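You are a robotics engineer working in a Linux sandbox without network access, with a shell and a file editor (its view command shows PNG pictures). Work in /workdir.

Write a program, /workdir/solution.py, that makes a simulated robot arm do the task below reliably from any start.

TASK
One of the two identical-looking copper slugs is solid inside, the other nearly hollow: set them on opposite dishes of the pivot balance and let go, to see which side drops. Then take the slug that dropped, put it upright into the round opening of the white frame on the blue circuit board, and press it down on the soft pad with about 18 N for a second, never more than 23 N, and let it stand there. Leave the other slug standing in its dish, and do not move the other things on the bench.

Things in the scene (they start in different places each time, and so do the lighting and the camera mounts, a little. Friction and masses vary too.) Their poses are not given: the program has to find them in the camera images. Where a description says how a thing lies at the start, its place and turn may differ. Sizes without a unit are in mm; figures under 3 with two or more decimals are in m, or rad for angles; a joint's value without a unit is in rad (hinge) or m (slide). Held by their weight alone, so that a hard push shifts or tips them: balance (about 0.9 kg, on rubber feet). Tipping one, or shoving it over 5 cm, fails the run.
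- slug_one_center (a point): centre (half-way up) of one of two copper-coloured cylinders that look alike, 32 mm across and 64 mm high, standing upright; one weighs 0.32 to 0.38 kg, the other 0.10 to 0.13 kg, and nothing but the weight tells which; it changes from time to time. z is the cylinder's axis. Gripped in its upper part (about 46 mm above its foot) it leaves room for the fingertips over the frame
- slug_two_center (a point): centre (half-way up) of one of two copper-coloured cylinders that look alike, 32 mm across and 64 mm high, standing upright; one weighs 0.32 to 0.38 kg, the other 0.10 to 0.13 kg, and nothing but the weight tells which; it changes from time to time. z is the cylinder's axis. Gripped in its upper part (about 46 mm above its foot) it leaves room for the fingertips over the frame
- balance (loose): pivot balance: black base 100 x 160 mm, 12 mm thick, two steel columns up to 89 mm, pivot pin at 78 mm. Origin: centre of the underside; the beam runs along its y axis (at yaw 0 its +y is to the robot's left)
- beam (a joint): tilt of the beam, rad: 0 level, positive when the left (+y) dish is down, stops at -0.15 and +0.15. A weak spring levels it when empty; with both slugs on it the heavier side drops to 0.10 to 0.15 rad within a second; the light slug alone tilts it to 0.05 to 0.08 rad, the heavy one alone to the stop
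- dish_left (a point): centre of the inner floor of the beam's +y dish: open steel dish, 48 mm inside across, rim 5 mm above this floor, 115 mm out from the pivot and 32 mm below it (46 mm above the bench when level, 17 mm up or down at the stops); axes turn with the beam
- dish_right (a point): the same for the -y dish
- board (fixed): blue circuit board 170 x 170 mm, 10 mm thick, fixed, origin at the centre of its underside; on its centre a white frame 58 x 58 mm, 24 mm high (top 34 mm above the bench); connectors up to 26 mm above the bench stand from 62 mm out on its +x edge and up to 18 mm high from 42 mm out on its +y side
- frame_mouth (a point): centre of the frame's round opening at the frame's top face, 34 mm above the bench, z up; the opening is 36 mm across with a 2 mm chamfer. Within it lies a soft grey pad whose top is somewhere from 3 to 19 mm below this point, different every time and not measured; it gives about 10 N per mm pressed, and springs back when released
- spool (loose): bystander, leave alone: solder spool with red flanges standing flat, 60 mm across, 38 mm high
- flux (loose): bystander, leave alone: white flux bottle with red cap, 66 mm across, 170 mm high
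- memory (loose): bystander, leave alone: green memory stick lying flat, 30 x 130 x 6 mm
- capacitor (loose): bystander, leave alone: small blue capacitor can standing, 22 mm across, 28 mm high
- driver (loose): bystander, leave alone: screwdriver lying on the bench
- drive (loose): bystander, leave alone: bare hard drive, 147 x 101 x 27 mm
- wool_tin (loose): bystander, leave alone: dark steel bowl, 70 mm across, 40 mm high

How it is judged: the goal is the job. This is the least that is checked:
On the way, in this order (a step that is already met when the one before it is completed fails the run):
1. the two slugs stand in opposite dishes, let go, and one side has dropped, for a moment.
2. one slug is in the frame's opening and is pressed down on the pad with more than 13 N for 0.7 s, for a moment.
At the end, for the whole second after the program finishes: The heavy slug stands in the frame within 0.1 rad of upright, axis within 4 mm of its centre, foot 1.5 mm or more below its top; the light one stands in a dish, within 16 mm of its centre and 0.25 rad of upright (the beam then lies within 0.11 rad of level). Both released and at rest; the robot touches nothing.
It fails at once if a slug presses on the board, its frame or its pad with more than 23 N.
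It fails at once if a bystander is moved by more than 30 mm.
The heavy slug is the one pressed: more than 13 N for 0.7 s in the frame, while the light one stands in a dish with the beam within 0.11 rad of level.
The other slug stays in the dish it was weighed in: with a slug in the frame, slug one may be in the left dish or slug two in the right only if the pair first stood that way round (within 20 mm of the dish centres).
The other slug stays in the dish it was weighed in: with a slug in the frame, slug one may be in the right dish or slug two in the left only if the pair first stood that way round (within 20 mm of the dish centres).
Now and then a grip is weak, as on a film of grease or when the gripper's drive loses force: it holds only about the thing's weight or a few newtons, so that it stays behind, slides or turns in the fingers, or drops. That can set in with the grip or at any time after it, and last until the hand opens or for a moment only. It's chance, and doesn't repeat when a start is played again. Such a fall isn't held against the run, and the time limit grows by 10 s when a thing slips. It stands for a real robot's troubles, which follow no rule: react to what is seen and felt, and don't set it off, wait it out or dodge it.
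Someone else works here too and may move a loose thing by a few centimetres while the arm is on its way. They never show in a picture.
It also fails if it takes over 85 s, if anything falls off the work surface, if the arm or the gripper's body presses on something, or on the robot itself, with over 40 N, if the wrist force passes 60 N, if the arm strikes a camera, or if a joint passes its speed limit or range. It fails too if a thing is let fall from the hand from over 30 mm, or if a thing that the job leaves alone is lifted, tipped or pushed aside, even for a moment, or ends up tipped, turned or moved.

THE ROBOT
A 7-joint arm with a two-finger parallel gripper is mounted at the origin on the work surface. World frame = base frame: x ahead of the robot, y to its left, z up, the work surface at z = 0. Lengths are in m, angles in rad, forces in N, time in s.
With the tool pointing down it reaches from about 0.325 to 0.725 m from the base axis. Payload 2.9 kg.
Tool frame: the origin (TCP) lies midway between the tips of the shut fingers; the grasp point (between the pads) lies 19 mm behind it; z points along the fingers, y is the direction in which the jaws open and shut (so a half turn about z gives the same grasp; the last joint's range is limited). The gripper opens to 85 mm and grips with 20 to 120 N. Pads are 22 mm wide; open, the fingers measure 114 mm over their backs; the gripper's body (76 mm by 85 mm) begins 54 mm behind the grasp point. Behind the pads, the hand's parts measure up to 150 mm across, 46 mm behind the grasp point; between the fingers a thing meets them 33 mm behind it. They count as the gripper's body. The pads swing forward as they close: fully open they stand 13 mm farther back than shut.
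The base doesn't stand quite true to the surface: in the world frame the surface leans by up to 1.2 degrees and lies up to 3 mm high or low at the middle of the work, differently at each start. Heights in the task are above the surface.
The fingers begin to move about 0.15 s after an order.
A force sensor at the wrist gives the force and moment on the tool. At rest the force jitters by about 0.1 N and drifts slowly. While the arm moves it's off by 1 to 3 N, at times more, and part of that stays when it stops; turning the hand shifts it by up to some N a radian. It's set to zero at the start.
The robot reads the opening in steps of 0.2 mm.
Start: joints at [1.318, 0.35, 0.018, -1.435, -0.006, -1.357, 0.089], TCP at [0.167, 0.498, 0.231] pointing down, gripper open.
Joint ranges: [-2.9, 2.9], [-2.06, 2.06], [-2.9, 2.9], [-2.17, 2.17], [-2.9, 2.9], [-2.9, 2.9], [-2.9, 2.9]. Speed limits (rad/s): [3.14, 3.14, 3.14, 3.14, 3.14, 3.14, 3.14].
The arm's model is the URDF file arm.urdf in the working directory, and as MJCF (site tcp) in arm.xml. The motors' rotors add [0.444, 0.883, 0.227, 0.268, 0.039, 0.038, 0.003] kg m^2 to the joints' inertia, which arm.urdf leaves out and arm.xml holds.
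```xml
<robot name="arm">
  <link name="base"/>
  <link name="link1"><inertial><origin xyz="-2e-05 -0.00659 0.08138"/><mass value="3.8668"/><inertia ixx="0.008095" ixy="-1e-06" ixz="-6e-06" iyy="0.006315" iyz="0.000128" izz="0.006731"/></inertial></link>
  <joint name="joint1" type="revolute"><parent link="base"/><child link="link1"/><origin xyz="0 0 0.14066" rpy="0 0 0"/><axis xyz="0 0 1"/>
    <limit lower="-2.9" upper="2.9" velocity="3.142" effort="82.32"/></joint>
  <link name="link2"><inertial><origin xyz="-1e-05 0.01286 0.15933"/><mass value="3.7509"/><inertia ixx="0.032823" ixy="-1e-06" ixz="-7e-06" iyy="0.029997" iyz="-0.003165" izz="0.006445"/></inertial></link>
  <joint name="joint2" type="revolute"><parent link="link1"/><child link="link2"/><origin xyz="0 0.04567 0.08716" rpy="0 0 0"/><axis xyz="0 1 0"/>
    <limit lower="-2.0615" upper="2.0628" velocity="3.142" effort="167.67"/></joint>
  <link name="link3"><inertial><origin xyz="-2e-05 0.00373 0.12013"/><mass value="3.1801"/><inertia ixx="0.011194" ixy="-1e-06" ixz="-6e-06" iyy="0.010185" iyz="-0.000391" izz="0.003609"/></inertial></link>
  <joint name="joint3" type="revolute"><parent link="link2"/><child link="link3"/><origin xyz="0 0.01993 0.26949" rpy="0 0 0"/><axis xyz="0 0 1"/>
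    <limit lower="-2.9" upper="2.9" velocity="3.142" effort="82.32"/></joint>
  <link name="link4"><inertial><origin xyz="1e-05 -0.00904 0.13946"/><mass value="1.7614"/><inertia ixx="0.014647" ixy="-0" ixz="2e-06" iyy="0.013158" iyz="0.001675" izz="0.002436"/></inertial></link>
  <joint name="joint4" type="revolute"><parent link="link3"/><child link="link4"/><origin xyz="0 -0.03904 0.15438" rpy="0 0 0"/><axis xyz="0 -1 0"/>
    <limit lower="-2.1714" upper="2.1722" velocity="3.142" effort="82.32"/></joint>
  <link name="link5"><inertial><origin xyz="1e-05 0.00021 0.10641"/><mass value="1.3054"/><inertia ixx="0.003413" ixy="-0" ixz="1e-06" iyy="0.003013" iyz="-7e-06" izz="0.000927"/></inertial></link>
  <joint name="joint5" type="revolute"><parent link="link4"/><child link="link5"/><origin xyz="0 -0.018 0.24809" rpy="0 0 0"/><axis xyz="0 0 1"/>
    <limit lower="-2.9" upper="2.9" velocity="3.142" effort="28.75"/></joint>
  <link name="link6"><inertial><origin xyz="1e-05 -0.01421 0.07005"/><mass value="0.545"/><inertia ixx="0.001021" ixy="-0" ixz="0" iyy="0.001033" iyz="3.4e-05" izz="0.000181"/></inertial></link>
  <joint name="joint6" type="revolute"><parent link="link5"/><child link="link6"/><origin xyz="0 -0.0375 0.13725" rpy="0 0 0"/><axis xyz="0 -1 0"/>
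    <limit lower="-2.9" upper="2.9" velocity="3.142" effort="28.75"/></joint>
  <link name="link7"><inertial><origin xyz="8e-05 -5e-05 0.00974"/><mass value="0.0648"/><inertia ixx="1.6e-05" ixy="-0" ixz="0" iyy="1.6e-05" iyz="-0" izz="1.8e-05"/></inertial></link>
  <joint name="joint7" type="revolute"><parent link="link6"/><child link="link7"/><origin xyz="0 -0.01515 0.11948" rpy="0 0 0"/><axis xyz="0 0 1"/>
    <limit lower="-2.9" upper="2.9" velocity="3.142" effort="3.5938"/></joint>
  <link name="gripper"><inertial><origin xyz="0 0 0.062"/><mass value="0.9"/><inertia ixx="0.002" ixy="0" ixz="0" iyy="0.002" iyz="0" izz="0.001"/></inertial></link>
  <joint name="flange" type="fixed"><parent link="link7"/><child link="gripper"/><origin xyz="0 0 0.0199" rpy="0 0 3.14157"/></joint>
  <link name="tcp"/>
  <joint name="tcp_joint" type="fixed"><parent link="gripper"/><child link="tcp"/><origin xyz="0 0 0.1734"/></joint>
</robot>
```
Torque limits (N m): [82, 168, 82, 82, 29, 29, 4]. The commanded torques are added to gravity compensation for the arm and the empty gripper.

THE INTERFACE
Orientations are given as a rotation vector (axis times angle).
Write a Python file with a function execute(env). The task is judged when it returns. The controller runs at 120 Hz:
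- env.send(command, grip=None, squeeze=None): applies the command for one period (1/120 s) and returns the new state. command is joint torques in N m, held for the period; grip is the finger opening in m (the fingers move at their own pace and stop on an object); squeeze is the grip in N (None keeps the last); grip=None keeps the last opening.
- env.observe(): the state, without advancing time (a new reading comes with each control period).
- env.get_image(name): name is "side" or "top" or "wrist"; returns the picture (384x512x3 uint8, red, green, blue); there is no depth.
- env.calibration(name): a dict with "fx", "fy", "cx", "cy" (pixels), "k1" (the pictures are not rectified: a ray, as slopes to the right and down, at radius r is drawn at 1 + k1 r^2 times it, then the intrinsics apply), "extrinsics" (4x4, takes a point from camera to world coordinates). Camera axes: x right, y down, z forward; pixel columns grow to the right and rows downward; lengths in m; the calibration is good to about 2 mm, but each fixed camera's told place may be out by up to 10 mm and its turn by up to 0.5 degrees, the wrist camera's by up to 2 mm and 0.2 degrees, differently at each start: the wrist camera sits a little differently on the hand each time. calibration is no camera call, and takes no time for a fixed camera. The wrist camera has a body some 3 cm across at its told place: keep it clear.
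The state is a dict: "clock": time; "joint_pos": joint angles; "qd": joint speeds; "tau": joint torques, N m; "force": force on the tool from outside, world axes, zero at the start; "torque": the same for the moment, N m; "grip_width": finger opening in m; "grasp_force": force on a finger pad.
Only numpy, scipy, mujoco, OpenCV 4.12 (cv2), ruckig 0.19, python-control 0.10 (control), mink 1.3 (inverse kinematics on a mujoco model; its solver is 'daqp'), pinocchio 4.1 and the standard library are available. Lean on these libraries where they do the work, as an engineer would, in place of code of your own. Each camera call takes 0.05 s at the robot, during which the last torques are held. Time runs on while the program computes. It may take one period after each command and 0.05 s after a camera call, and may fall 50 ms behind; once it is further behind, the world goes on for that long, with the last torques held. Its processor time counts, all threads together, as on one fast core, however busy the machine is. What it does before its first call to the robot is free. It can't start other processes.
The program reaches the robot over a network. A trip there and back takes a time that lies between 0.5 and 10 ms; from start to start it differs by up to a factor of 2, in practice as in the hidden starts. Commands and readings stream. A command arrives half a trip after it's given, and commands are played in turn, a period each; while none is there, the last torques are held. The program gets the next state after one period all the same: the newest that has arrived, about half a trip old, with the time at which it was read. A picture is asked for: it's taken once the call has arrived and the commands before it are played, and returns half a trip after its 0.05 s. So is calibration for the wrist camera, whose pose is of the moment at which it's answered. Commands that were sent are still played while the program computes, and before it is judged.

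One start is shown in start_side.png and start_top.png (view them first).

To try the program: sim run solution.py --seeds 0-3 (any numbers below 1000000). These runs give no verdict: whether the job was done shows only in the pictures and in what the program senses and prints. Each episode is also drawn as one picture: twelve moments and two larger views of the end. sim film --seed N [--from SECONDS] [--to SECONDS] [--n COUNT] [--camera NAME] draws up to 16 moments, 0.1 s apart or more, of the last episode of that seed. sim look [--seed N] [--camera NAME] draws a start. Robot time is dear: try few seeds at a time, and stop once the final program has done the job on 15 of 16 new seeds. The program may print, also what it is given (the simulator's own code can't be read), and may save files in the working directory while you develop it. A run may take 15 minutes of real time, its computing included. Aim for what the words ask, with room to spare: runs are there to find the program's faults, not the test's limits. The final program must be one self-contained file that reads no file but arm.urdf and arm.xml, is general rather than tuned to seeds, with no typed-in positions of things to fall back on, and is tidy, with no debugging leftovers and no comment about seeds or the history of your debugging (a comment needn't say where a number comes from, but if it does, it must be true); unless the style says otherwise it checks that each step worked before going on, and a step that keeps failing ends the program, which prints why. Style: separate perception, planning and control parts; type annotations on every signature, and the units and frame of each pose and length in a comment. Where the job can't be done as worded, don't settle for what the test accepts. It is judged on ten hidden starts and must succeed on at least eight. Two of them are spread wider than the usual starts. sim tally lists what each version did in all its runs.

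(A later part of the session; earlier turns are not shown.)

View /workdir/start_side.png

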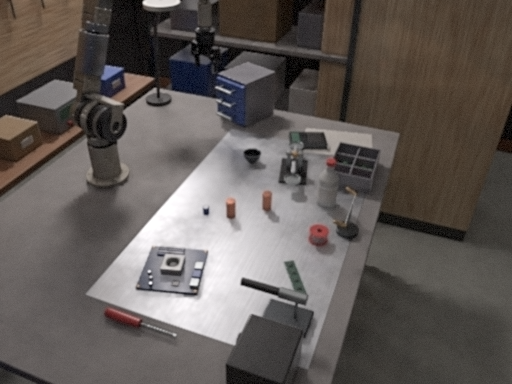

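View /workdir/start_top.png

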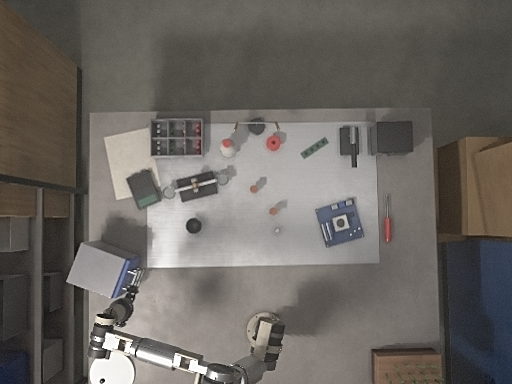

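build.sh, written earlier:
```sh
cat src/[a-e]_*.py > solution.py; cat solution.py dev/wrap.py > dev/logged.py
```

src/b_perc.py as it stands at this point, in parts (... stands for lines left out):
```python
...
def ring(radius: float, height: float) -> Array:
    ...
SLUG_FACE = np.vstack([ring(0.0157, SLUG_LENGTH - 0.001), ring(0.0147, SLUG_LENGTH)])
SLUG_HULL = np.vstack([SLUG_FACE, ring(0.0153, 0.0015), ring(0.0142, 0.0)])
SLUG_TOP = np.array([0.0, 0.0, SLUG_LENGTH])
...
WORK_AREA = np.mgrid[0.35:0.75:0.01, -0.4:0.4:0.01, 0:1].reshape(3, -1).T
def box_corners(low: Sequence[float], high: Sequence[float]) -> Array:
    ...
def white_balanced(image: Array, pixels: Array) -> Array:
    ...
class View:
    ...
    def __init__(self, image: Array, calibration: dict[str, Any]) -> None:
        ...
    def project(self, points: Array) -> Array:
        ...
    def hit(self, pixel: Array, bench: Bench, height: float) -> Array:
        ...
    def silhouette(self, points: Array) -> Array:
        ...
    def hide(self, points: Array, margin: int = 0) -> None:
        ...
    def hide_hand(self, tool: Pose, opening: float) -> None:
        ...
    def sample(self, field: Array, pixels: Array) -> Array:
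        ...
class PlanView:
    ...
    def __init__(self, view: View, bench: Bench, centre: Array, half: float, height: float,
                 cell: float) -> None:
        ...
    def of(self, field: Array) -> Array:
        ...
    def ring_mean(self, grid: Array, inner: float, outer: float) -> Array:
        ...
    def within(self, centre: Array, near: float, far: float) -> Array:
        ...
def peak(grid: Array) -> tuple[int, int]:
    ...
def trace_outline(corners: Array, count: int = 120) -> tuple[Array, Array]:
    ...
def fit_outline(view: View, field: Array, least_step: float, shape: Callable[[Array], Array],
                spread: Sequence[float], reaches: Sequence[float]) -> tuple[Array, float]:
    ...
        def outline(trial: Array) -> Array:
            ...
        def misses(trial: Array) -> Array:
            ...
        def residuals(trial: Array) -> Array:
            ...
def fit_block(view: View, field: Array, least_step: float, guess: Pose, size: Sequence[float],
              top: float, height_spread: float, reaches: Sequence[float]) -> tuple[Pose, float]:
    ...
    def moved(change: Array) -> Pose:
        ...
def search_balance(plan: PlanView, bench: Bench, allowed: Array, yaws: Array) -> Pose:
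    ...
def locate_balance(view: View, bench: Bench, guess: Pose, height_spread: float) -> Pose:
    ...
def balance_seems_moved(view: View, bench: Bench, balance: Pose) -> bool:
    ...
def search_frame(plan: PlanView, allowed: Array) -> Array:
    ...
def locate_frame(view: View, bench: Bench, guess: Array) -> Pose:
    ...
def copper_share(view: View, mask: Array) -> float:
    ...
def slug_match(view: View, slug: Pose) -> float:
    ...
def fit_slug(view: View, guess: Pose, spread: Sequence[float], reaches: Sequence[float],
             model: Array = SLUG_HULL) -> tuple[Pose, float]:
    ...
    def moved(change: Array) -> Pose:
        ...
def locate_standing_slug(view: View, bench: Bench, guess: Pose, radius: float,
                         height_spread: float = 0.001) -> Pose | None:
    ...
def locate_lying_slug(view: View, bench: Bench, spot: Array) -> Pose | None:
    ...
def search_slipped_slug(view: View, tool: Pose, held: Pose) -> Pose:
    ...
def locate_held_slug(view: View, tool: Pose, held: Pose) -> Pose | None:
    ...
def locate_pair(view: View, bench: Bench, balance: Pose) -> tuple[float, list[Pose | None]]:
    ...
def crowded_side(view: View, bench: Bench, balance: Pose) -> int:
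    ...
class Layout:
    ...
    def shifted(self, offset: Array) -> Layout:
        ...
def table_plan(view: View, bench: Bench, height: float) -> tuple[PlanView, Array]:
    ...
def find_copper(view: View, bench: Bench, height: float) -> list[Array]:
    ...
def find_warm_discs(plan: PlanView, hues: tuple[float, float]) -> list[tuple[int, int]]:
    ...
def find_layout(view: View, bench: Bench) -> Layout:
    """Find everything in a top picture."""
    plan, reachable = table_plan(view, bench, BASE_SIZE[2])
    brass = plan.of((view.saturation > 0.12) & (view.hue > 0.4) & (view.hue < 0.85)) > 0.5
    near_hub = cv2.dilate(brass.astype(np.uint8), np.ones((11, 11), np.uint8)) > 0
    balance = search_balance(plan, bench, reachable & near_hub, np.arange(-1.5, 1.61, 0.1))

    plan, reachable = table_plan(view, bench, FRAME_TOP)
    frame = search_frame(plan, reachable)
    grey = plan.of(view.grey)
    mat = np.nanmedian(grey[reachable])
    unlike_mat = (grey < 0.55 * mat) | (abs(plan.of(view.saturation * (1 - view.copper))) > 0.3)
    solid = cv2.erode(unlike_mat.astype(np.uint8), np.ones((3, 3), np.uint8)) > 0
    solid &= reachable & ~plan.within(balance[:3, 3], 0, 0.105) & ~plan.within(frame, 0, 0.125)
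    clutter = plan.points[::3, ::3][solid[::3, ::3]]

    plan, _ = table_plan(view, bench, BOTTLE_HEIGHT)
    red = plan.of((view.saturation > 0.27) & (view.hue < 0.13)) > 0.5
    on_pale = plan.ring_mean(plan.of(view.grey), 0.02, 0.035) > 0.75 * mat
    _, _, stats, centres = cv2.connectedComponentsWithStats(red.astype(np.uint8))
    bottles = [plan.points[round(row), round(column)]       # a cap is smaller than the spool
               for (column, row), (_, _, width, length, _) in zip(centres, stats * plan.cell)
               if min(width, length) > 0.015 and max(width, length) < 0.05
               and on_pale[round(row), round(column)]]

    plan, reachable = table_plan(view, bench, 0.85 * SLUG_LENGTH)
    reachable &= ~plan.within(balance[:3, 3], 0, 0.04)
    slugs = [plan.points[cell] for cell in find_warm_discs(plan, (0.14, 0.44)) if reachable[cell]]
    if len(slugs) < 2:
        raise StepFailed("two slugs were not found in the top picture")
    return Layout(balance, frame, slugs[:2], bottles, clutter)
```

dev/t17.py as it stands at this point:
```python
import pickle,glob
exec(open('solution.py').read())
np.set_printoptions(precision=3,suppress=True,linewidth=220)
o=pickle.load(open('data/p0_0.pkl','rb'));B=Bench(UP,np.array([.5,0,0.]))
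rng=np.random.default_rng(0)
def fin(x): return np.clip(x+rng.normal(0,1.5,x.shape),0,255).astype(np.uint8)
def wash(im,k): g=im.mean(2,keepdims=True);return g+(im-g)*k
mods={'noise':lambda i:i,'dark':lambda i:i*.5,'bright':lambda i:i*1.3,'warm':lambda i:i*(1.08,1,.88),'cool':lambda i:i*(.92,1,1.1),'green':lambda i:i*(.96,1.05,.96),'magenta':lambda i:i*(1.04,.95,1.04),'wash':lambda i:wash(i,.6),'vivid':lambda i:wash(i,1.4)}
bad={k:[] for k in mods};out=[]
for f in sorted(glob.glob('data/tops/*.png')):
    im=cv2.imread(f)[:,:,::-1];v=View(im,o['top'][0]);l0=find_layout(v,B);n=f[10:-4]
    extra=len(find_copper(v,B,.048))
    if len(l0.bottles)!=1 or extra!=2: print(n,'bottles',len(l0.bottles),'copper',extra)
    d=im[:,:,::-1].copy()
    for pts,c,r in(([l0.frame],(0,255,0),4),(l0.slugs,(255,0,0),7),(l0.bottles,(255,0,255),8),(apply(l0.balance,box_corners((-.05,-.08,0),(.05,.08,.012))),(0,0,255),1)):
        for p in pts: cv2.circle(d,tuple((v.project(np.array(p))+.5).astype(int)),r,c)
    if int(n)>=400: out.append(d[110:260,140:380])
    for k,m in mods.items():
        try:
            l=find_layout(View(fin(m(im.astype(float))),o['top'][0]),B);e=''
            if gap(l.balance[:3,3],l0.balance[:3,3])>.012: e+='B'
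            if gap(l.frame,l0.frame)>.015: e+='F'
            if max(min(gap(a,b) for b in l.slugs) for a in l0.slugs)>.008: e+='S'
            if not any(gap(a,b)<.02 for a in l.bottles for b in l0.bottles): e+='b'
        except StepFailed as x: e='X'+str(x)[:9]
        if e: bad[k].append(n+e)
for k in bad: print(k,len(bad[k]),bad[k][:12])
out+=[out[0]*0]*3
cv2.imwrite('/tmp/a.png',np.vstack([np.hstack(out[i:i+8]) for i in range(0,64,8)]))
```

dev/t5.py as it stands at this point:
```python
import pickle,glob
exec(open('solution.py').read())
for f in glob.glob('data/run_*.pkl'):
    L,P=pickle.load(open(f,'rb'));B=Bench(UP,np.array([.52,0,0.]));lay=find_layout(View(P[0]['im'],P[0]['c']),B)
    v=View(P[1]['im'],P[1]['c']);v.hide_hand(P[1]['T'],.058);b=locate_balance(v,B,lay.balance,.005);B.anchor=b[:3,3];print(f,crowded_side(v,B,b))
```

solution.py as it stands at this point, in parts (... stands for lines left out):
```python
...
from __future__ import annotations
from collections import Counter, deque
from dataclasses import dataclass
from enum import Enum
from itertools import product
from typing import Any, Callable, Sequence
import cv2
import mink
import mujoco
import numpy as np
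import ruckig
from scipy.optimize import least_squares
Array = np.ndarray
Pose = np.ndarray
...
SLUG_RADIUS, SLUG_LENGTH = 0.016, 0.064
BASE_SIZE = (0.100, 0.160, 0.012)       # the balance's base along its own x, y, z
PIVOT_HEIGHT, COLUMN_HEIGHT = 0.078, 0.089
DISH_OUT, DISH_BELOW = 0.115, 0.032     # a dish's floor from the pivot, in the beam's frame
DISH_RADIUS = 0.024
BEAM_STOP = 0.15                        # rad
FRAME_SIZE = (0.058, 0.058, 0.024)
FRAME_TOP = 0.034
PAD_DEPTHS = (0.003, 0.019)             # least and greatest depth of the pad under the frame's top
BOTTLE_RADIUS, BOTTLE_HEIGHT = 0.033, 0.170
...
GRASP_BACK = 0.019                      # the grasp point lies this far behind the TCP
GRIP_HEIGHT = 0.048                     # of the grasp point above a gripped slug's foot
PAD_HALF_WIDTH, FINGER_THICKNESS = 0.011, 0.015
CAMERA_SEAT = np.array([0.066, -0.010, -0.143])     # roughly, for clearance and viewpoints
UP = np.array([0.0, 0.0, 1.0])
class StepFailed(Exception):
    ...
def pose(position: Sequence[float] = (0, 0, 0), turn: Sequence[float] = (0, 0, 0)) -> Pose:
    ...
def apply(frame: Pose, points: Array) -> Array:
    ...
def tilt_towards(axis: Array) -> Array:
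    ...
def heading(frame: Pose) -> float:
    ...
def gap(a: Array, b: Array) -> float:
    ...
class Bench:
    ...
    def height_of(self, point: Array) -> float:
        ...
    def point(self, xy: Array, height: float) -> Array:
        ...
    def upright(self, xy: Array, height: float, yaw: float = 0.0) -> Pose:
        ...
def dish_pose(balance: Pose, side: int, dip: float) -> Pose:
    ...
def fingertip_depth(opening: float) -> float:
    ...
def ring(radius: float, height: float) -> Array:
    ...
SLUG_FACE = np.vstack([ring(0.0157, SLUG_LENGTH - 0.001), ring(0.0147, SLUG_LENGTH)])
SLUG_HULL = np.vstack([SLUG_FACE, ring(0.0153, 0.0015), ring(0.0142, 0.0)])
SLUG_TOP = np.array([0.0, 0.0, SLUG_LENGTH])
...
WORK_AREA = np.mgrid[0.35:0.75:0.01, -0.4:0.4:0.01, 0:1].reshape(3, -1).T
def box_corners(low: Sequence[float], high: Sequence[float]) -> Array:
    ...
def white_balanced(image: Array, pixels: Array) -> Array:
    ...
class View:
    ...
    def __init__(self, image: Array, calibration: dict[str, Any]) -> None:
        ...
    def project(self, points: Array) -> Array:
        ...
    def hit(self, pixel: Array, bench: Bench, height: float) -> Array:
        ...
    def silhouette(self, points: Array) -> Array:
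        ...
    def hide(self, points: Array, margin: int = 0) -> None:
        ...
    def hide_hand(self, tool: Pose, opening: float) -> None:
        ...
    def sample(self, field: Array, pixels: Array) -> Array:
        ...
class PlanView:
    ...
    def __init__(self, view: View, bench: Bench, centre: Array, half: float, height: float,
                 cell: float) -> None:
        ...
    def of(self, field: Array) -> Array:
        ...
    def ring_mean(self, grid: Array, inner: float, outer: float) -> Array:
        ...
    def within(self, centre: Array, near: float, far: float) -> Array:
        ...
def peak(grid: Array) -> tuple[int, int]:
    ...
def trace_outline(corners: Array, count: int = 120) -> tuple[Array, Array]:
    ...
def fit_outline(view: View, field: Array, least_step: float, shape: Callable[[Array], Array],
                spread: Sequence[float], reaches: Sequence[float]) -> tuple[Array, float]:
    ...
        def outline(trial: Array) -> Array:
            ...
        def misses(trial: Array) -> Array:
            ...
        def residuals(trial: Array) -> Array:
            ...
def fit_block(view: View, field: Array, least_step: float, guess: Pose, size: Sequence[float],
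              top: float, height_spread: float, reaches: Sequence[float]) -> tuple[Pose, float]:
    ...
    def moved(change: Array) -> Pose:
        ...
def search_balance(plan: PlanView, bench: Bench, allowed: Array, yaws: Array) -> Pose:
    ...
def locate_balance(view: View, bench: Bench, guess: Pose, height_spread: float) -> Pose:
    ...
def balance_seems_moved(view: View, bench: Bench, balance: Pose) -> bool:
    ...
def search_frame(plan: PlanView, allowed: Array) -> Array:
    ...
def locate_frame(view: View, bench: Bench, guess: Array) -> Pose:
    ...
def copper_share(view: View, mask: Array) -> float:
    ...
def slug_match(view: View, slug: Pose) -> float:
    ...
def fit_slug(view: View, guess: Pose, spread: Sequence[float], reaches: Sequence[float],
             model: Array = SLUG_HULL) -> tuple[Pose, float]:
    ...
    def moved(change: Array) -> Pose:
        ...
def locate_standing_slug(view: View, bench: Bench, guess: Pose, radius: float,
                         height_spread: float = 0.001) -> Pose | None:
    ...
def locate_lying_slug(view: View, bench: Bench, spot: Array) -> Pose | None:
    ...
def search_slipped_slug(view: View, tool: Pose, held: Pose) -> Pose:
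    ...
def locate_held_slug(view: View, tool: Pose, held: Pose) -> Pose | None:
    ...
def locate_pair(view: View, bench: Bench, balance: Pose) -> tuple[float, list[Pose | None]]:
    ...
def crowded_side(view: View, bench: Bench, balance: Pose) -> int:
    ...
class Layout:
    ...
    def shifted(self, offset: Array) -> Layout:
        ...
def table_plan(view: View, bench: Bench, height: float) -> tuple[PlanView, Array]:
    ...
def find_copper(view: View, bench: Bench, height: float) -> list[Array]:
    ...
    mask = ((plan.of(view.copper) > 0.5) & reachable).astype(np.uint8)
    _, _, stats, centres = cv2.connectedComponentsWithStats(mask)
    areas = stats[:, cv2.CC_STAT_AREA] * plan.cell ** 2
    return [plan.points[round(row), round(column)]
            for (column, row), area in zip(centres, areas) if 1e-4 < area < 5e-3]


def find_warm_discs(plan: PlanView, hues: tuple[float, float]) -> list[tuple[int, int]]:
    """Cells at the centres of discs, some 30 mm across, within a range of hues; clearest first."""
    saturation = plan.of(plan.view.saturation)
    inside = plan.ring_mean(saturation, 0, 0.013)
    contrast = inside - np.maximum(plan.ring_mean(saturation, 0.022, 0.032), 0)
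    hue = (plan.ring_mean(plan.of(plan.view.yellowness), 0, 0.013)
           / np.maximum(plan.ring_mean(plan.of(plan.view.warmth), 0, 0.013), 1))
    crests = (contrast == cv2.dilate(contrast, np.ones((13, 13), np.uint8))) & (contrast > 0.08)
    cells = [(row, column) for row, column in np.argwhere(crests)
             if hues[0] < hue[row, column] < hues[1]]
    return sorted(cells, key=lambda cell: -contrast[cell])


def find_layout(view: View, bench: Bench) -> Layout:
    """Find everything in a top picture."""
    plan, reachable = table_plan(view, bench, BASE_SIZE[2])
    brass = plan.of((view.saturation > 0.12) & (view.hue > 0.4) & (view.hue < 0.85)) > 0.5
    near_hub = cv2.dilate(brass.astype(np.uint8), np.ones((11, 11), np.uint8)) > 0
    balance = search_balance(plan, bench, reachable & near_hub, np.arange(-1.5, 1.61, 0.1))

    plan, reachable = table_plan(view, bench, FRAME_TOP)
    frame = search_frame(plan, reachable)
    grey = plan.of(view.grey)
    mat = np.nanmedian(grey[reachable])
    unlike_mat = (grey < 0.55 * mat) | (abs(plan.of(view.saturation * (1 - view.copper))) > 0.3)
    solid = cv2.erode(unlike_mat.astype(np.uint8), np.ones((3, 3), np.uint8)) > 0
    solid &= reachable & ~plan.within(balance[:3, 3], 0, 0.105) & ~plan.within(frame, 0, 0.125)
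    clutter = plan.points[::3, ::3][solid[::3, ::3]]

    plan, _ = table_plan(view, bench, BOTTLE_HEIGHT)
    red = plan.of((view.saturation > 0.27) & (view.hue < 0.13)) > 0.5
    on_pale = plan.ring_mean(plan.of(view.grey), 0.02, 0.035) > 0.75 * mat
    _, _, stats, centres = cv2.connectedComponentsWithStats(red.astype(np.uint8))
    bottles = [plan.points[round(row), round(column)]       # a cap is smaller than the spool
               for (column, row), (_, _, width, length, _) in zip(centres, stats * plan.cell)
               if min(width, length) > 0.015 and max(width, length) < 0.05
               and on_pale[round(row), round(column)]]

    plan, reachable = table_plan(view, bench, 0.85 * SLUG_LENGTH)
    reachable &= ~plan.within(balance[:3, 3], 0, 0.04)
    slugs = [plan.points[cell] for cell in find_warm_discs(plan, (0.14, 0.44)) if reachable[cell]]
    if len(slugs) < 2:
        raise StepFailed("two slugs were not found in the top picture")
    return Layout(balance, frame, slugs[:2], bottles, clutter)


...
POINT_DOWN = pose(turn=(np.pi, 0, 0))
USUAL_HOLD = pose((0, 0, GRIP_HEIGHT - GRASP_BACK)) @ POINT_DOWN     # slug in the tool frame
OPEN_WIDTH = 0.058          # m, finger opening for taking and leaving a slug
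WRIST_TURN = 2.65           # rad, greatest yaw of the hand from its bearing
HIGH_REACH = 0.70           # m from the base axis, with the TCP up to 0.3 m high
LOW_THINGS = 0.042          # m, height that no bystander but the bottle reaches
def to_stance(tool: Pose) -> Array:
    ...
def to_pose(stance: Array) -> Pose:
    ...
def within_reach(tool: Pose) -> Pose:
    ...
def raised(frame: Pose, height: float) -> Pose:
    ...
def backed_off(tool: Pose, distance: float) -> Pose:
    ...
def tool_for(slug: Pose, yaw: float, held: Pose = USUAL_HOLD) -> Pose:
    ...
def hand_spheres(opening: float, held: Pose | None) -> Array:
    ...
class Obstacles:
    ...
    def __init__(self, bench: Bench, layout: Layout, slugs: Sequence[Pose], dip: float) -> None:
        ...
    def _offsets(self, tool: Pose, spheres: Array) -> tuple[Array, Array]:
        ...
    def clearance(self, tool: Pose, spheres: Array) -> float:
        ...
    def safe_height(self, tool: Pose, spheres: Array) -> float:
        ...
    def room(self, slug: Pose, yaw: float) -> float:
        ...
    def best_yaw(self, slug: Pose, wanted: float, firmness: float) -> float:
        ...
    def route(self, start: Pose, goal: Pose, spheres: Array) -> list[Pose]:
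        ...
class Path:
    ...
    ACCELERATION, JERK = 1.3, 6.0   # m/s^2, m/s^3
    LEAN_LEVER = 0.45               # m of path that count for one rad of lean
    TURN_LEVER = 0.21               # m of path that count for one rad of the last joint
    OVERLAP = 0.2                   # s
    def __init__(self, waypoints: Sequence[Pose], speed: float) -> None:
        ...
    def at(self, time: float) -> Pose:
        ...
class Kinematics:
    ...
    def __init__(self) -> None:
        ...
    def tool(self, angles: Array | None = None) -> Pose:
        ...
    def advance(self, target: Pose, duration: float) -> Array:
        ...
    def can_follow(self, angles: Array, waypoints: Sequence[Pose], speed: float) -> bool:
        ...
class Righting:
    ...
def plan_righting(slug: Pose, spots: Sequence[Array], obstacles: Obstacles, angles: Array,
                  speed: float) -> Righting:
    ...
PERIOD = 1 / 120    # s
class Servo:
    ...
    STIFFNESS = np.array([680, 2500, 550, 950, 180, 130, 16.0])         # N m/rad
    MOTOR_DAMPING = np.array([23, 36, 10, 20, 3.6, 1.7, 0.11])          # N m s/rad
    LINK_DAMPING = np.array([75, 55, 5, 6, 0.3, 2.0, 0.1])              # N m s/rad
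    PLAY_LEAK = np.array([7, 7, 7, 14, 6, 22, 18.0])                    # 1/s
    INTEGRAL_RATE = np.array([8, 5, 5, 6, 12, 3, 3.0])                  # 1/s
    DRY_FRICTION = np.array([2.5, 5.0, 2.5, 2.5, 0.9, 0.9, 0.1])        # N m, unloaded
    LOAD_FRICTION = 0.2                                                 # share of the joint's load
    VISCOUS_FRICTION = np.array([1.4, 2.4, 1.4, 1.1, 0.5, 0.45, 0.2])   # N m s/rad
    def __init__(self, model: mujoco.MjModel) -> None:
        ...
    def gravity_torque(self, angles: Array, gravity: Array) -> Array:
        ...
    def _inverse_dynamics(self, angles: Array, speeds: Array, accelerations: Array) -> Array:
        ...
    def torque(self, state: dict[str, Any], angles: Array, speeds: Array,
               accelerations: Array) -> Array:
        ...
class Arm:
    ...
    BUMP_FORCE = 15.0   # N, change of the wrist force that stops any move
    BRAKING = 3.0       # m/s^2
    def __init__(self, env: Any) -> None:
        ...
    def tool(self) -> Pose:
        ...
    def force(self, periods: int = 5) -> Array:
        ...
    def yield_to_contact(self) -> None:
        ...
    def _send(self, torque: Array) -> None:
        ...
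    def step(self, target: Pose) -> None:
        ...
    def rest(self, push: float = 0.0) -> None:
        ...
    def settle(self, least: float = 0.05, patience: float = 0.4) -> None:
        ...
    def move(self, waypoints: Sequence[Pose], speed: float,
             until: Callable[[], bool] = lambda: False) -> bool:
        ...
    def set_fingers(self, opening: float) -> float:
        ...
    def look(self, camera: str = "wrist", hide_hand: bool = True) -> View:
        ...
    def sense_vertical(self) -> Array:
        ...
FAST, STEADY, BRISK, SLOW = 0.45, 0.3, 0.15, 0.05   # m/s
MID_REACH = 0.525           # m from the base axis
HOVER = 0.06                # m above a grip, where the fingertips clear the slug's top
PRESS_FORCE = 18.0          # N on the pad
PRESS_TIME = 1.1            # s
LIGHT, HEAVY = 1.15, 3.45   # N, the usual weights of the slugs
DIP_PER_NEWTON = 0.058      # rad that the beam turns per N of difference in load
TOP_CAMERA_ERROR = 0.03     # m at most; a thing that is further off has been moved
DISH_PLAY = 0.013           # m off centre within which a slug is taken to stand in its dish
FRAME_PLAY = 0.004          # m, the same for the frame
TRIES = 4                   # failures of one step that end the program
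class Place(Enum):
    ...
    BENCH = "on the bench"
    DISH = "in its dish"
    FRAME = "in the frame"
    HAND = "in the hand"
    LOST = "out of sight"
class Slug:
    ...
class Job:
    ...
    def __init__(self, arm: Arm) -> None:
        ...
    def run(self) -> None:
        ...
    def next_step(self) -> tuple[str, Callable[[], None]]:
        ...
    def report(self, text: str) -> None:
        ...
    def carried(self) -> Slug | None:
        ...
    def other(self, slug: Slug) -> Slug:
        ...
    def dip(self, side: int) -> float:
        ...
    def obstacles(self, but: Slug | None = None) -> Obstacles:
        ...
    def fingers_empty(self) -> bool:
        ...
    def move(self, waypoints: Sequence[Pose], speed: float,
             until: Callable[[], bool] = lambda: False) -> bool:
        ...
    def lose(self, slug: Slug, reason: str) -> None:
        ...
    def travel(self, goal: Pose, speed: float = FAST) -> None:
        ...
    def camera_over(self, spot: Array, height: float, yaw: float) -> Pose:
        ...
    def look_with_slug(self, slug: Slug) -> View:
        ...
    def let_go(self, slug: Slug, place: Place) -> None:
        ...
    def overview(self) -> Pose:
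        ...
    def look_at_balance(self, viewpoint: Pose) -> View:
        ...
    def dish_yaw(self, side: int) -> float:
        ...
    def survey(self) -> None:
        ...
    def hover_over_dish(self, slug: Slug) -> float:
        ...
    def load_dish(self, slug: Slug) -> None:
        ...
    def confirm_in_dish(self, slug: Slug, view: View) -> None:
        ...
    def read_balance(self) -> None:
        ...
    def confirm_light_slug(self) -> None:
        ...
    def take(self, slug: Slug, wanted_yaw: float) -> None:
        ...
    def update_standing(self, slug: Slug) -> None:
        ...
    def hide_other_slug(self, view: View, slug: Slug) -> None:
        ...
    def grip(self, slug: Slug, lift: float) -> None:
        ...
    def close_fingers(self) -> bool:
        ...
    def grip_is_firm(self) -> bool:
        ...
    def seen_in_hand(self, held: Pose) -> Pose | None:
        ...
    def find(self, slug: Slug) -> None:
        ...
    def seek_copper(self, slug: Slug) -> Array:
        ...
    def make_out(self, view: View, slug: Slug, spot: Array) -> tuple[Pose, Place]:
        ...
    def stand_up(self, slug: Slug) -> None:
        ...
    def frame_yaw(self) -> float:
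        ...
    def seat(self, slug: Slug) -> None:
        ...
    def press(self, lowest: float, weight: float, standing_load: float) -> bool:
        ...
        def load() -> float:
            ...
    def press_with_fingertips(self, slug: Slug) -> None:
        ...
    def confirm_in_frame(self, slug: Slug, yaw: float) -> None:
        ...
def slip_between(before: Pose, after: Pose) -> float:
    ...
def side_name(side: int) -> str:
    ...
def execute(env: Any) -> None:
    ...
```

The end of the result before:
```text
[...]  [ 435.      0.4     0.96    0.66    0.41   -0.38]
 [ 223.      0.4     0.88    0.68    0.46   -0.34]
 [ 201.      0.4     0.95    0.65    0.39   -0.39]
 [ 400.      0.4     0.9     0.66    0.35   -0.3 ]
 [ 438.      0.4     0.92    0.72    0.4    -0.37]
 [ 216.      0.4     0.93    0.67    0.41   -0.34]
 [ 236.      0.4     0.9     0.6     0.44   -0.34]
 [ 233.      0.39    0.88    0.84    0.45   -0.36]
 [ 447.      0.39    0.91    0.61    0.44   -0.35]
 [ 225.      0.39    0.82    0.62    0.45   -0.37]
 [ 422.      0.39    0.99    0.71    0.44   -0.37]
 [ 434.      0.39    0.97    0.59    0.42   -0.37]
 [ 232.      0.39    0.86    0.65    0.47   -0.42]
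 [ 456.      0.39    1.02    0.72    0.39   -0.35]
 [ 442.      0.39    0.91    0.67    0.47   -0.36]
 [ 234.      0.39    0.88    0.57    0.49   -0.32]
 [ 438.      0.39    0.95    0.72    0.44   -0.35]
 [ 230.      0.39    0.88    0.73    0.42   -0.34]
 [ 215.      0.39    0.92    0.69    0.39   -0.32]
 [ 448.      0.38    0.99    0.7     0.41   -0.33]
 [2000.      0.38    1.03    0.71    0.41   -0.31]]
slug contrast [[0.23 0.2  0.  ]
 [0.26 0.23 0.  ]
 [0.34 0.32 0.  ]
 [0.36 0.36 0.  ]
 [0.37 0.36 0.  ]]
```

```bash
cd /workdir && sed -i 's/0.02, 0.035) > 0.75 \* mat/0.02, 0.035) > 0.65 * mat/; s/(view.saturation > 0.27) & (view.hue < 0.13)/(view.saturation > 0.22) \& (view.hue < 0.13)/' src/b_perc.py && sh build.sh && sed -i "s/print(n,'bottles',len(l0.bottles),'copper',extra)/print(n,'bottles',[b[:2] for b in l0.bottles],'copper',extra)/" dev/t17.py && python dev/t17.py
```

View /tmp/a.png

```text
209 bottles [array([0.746, 0.12 ]), array([0.826, 0.252])] copper 2
212 bottles [array([0.782, 0.132])] copper 3
219 bottles [array([0.814, 0.168])] copper 3
221 bottles [array([0.746, 0.172]), array([0.834, 0.268])] copper 2
233 bottles [array([0.754, 0.272]), array([0.806, 0.176])] copper 2
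235 bottles [array([0.734, 0.252]), array([0.774, 0.164])] copper 2
238 bottles [array([0.762, 0.256]), array([0.842, 0.164])] copper 2
239 bottles [array([0.77 , 0.256]), array([0.778, 0.112])] copper 2
419 bottles [array([0.77, 0.2 ]), array([0.786, 0.28 ])] copper 2
426 bottles [array([0.762, 0.28 ]), array([0.782, 0.204])] copper 2
430 bottles [array([0.754, 0.164]), array([0.79 , 0.272]), array([0.854, 0.268])] copper 2
433 bottles [array([0.746, 0.144])] copper 4
noise 0 []
dark 1 ['445B']
bright 0 []
warm 0 []
cool 0 []
green 0 []
magenta 0 []
wash 0 []
vivid 0 []
```

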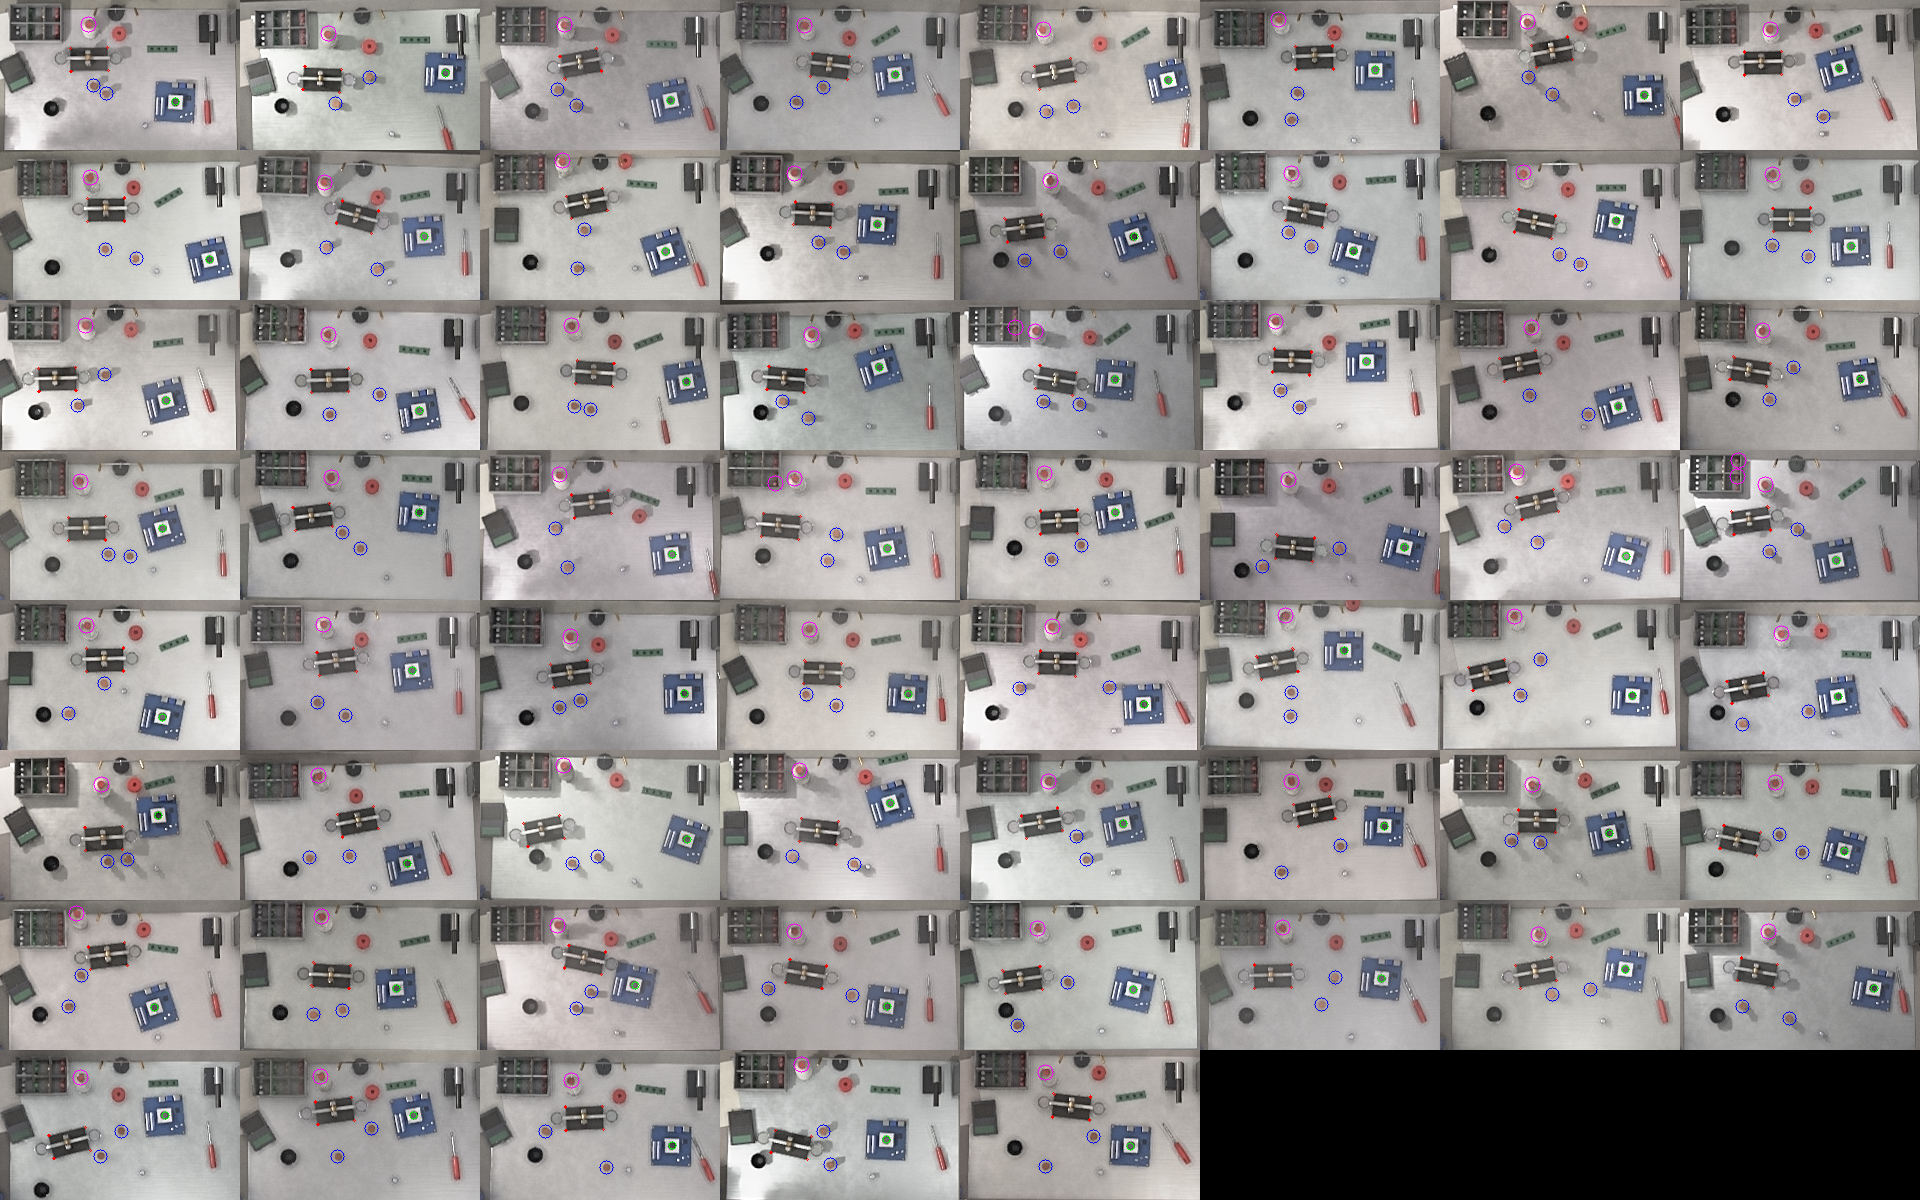

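```bash
cd /workdir && python - <<'E'
s=open('src/b_perc.py').read()
a=s.index('def find_warm_discs');b=s.index('def find_layout')
s=s[:a]+'''def find_slug_tops(view: View, bench: Bench) -> list[Array]:
    """Centres (m, world) of the discs that are more copper than their surround, clearest first."""
    plan, reachable = table_plan(view, bench, 0.85 * SLUG_LENGTH)
    saturation, yellowness, warmth = (plan.ring_mean(plan.of(field), 0, 0.013)
                                      for field in (view.saturation, view.yellowness, view.warmth))
    contrast = saturation - np.maximum(plan.ring_mean(plan.of(view.saturation), 0.022, 0.032), 0)
    crests = (contrast == cv2.dilate(contrast, np.ones((13, 13), np.uint8))) & (contrast > 0.08)
    tops = crests & reachable & (yellowness > 0.14 * warmth) & (yellowness < 0.44 * warmth)
    return list(plan.points[tops][np.argsort(-contrast[tops])])


def find_bottles(view: View, bench: Bench) -> list[Array]:
    """Centres (m, world) of what may be the bottle's cap: red on white, smaller than the spool."""
    plan, _ = table_plan(view, bench, BOTTLE_HEIGHT)
    red = plan.of((view.saturation > 0.22) & (view.hue < 0.13)) > 0.5
    likeness = (plan.ring_mean(plan.of(view.warmth), 0, 0.013)
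                * plan.ring_mean(plan.of(view.grey), 0.02, 0.035))
    _, _, stats, centres = cv2.connectedComponentsWithStats(red.astype(np.uint8))
    caps = [(round(row), round(column))
            for (column, row), (_, _, width, length, _) in zip(centres, stats * plan.cell)
            if min(width, length) > 0.015 and max(width, length) < 0.05]
    best = max((likeness[cap] for cap in caps), default=0.0)
    return [plan.points[cap] for cap in caps if likeness[cap] > 0.6 * best]


'''+s[b:]
a=s.index('    plan, _ = table_plan(view, bench, BOTTLE_HEIGHT)\n    red = plan.of((view.saturation > 0.22) & (view.hue < 0.13)) > 0.5\n    on_pale');b=s.index('    if len(slugs) < 2:')
s=s[:a]+'''    slugs = [spot for spot in find_slug_tops(view, bench) if gap(spot, balance[:3, 3]) > 0.04]
'''+s[b:]
s=s.replace("slugs[:2], bottles, clutter)","slugs[:2], find_bottles(view, bench), clutter)")
s=s.replace('''    mat = np.nanmedian(grey[reachable])
    unlike_mat = (grey < 0.55 * mat) | (abs(plan.of(view.saturation * (1 - view.copper))) > 0.3)
''','''    unlike_mat = ((grey < 0.55 * np.nanmedian(grey[reachable]))
                  | (abs(plan.of(view.saturation * (1 - view.copper))) > 0.3))
''')
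open('src/b_perc.py','w').write(s)
E
sh build.sh; python dev/t17.py
cat > dev/t19.py <<'E'
import pickle,glob
exec(open('solution.py').read())
rng=np.random.default_rng(0)
def fin(x): return np.clip(x+rng.normal(0,1.5,x.shape),0,255).astype(np.uint8)
def wash(im,k): g=im.mean(2,keepdims=True);return g+(im-g)*k
mods={'base':None,'dark':lambda i:i*.5,'bright':lambda i:i*1.3,'warm':lambda i:i*(1.08,1,.88),'cool':lambda i:i*(.92,1,1.1),'green':lambda i:i*(.96,1.05,.96),'wash':lambda i:wash(i,.65),'vivid':lambda i:wash(i,1.3)}
from collections import defaultdict
bad=defaultdict(list);N=Counter()
for f in sorted(glob.glob('data/run_*.pkl')):
    L,P=pickle.load(open(f,'rb'));m=Servo(mujoco.MjModel.from_xml_path('arm.xml'))
    A=np.transpose([m.gravity_torque(L[20]['joint_pos'],a) for a in np.eye(3)]);g=np.linalg.lstsq(A,np.mean([l['tau'] for l in L[6:24]],0),rcond=None)[0]
    B=Bench(-g/np.linalg.norm(g),np.array([.52,0,0.]));lay=find_layout(View(P[0]['im'],P[0]['c']),B);b=lay.balance
    W=[p for p in P if p['n']=='wrist'];npair=0
    for i,p in enumerate(W):
        T=p['T'];w=p['s']['grip_width'];closed=.027<w<.035;l=(np.linalg.inv(b)@T)[:3,3];jobs=[]
        def V(im,hide=True):
            v=View(im,p['c'])
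            if hide:
                v.hide_hand(T,w)
                if closed: v.hide(apply(T@USUAL_HOLD,SLUG_HULL),4)
            return v
        over=i==0 or (l[2]>.22 and abs(l[1])<.03 and abs(l[0])<.07)
        if over or (closed and .03<abs(l[1])<.08 and abs(l[0])<.05 and l[2]>.11):
            b=locate_balance(V(p['im']),B,b,.003 if i==0 else .0005)
            if i==0:B.anchor=b[:3,3]
            jobs.append(('bal',lambda im:dish_pose(locate_balance(V(im),B,b,.0005),1,0)[:2,3],.003))
            if i and over:
                npair+=1
                if npair==1: jobs.append(('pair',lambda im:np.array([locate_pair(V(im),B,b)[0]]),.03))
        if closed: jobs.append(('held',lambda im:locate_held_slug(V(im,False),T,USUAL_HOLD)[:3,3],.0025))
        elif i+1<len(W) and .027<W[i+1]['s']['grip_width']<.035 and gap(T[:3,3],W[i+1]['T'][:3,3])<.02:
            jobs.append(('stand',lambda im:locate_standing_slug(V(im),B,W[i+1]['T']@USUAL_HOLD,.06)[:2,3],.0015))
        if .035<gap(T[:3,3],lay.frame)<.09 and p['s']['clock']>30 and T[2,3]<.15:
            jobs.append(('frame',lambda im:locate_frame(V(im),B,lay.frame)[:2,3],.001))
            if not closed: jobs.append(('inframe',lambda im:locate_standing_slug(V(im),B,locate_frame(V(p['im']),B,lay.frame)@pose((0,0,-.011)),.02,.008)[:2,3],.0015))
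        for name,fn,tol in jobs:
            N[name]+=1;ref=None
            for k,mod in mods.items():
                try: r=fn(p['im'] if mod is None else fin(mod(p['im'].astype(float))))
                except (StepFailed,TypeError): r=None
                if k=='base': ref=r
                if r is None or (ref is not None and np.linalg.norm(r-ref)>tol): bad[name,k].append('%s@%.0f%s'%(f[9:-4],p['s']['clock'],'X' if r is None else '(%.1f)'%(1e3*np.linalg.norm(r-ref))))
print(N)
for k in sorted(bad): print(k,len(bad[k]),bad[k][:8])
E
python dev/t19.py
```

```text
212 bottles [array([0.782, 0.132])] copper 3
219 bottles [array([0.814, 0.168])] copper 3
433 bottles [array([0.746, 0.144])] copper 4
noise 0 []
dark 1 ['445B']
bright 0 []
warm 0 []
cool 0 []
green 0 []
magenta 0 []
wash 0 []
vivid 0 []
Counter({'held': 146, 'stand': 49, 'bal': 40, 'frame': 30, 'inframe': 15, 'pair': 14})
('bal', 'bright') 1 ['87607@32(3.5)']
('bal', 'wash') 1 ['56274@24(3.0)']
('held', 'bright') 5 ['56274@10X', '56274@11X', '56274@34X', '56274@35X', '93830@12X']
('held', 'cool') 4 ['56274@10X', '56274@34X', '56274@35X', '93830@12X']
('held', 'dark') 5 ['56274@10X', '56274@34X', '56274@35X', '87607@57(2.8)', '93830@12X']
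('pair', 'bright') 2 ['56274@30(123.0)', '96613@33(33.6)']
('pair', 'cool') 1 ['56274@30(123.0)']
('pair', 'dark') 1 ['56274@30(123.0)']
('stand', 'base') 7 ['10398@6X', '10398@20X', '10398@30X', '27257@29X', '59071@51X', '72306@31X', '7661@28X']
('stand', 'bright') 12 ['10398@6X', '10398@20X', '10398@30X', '27257@6(2.0)', '27257@29X', '56274@32X', '59071@51X', '72306@31X']
('stand', 'cool') 10 ['10398@6X', '10398@20X', '10398@30X', '27257@29X', '59071@5(1.9)', '59071@51X', '72306@31X', '7661@28X']
('stand', 'dark') 9 ['10398@6X', '10398@20X', '10398@30X', '27257@6(1.8)', '27257@29X', '59071@51X', '72306@31X', '7661@28X']
('stand', 'green') 9 ['10398@6X', '10398@20X', '10398@30X', '27257@29X', '59071@5(2.0)', '59071@51X', '72306@31X', '7661@28X']
('stand', 'vivid') 9 ['10398@6X', '10398@20X', '10398@30X', '27257@29X', '59071@5(2.0)', '59071@51X', '72306@31X', '95109@40(2.6)']
('stand', 'warm') 9 ['10398@6X', '10398@20X', '10398@30X', '27257@29X', '59071@39(1.9)', '59071@51X', '72306@31X', '7661@28X']
('stand', 'wash') 13 ['10398@6X', '10398@20X', '10398@30X', '27257@6(2.1)', '27257@18(3.0)', '27257@29X', '56274@32X', '59071@51X']
```

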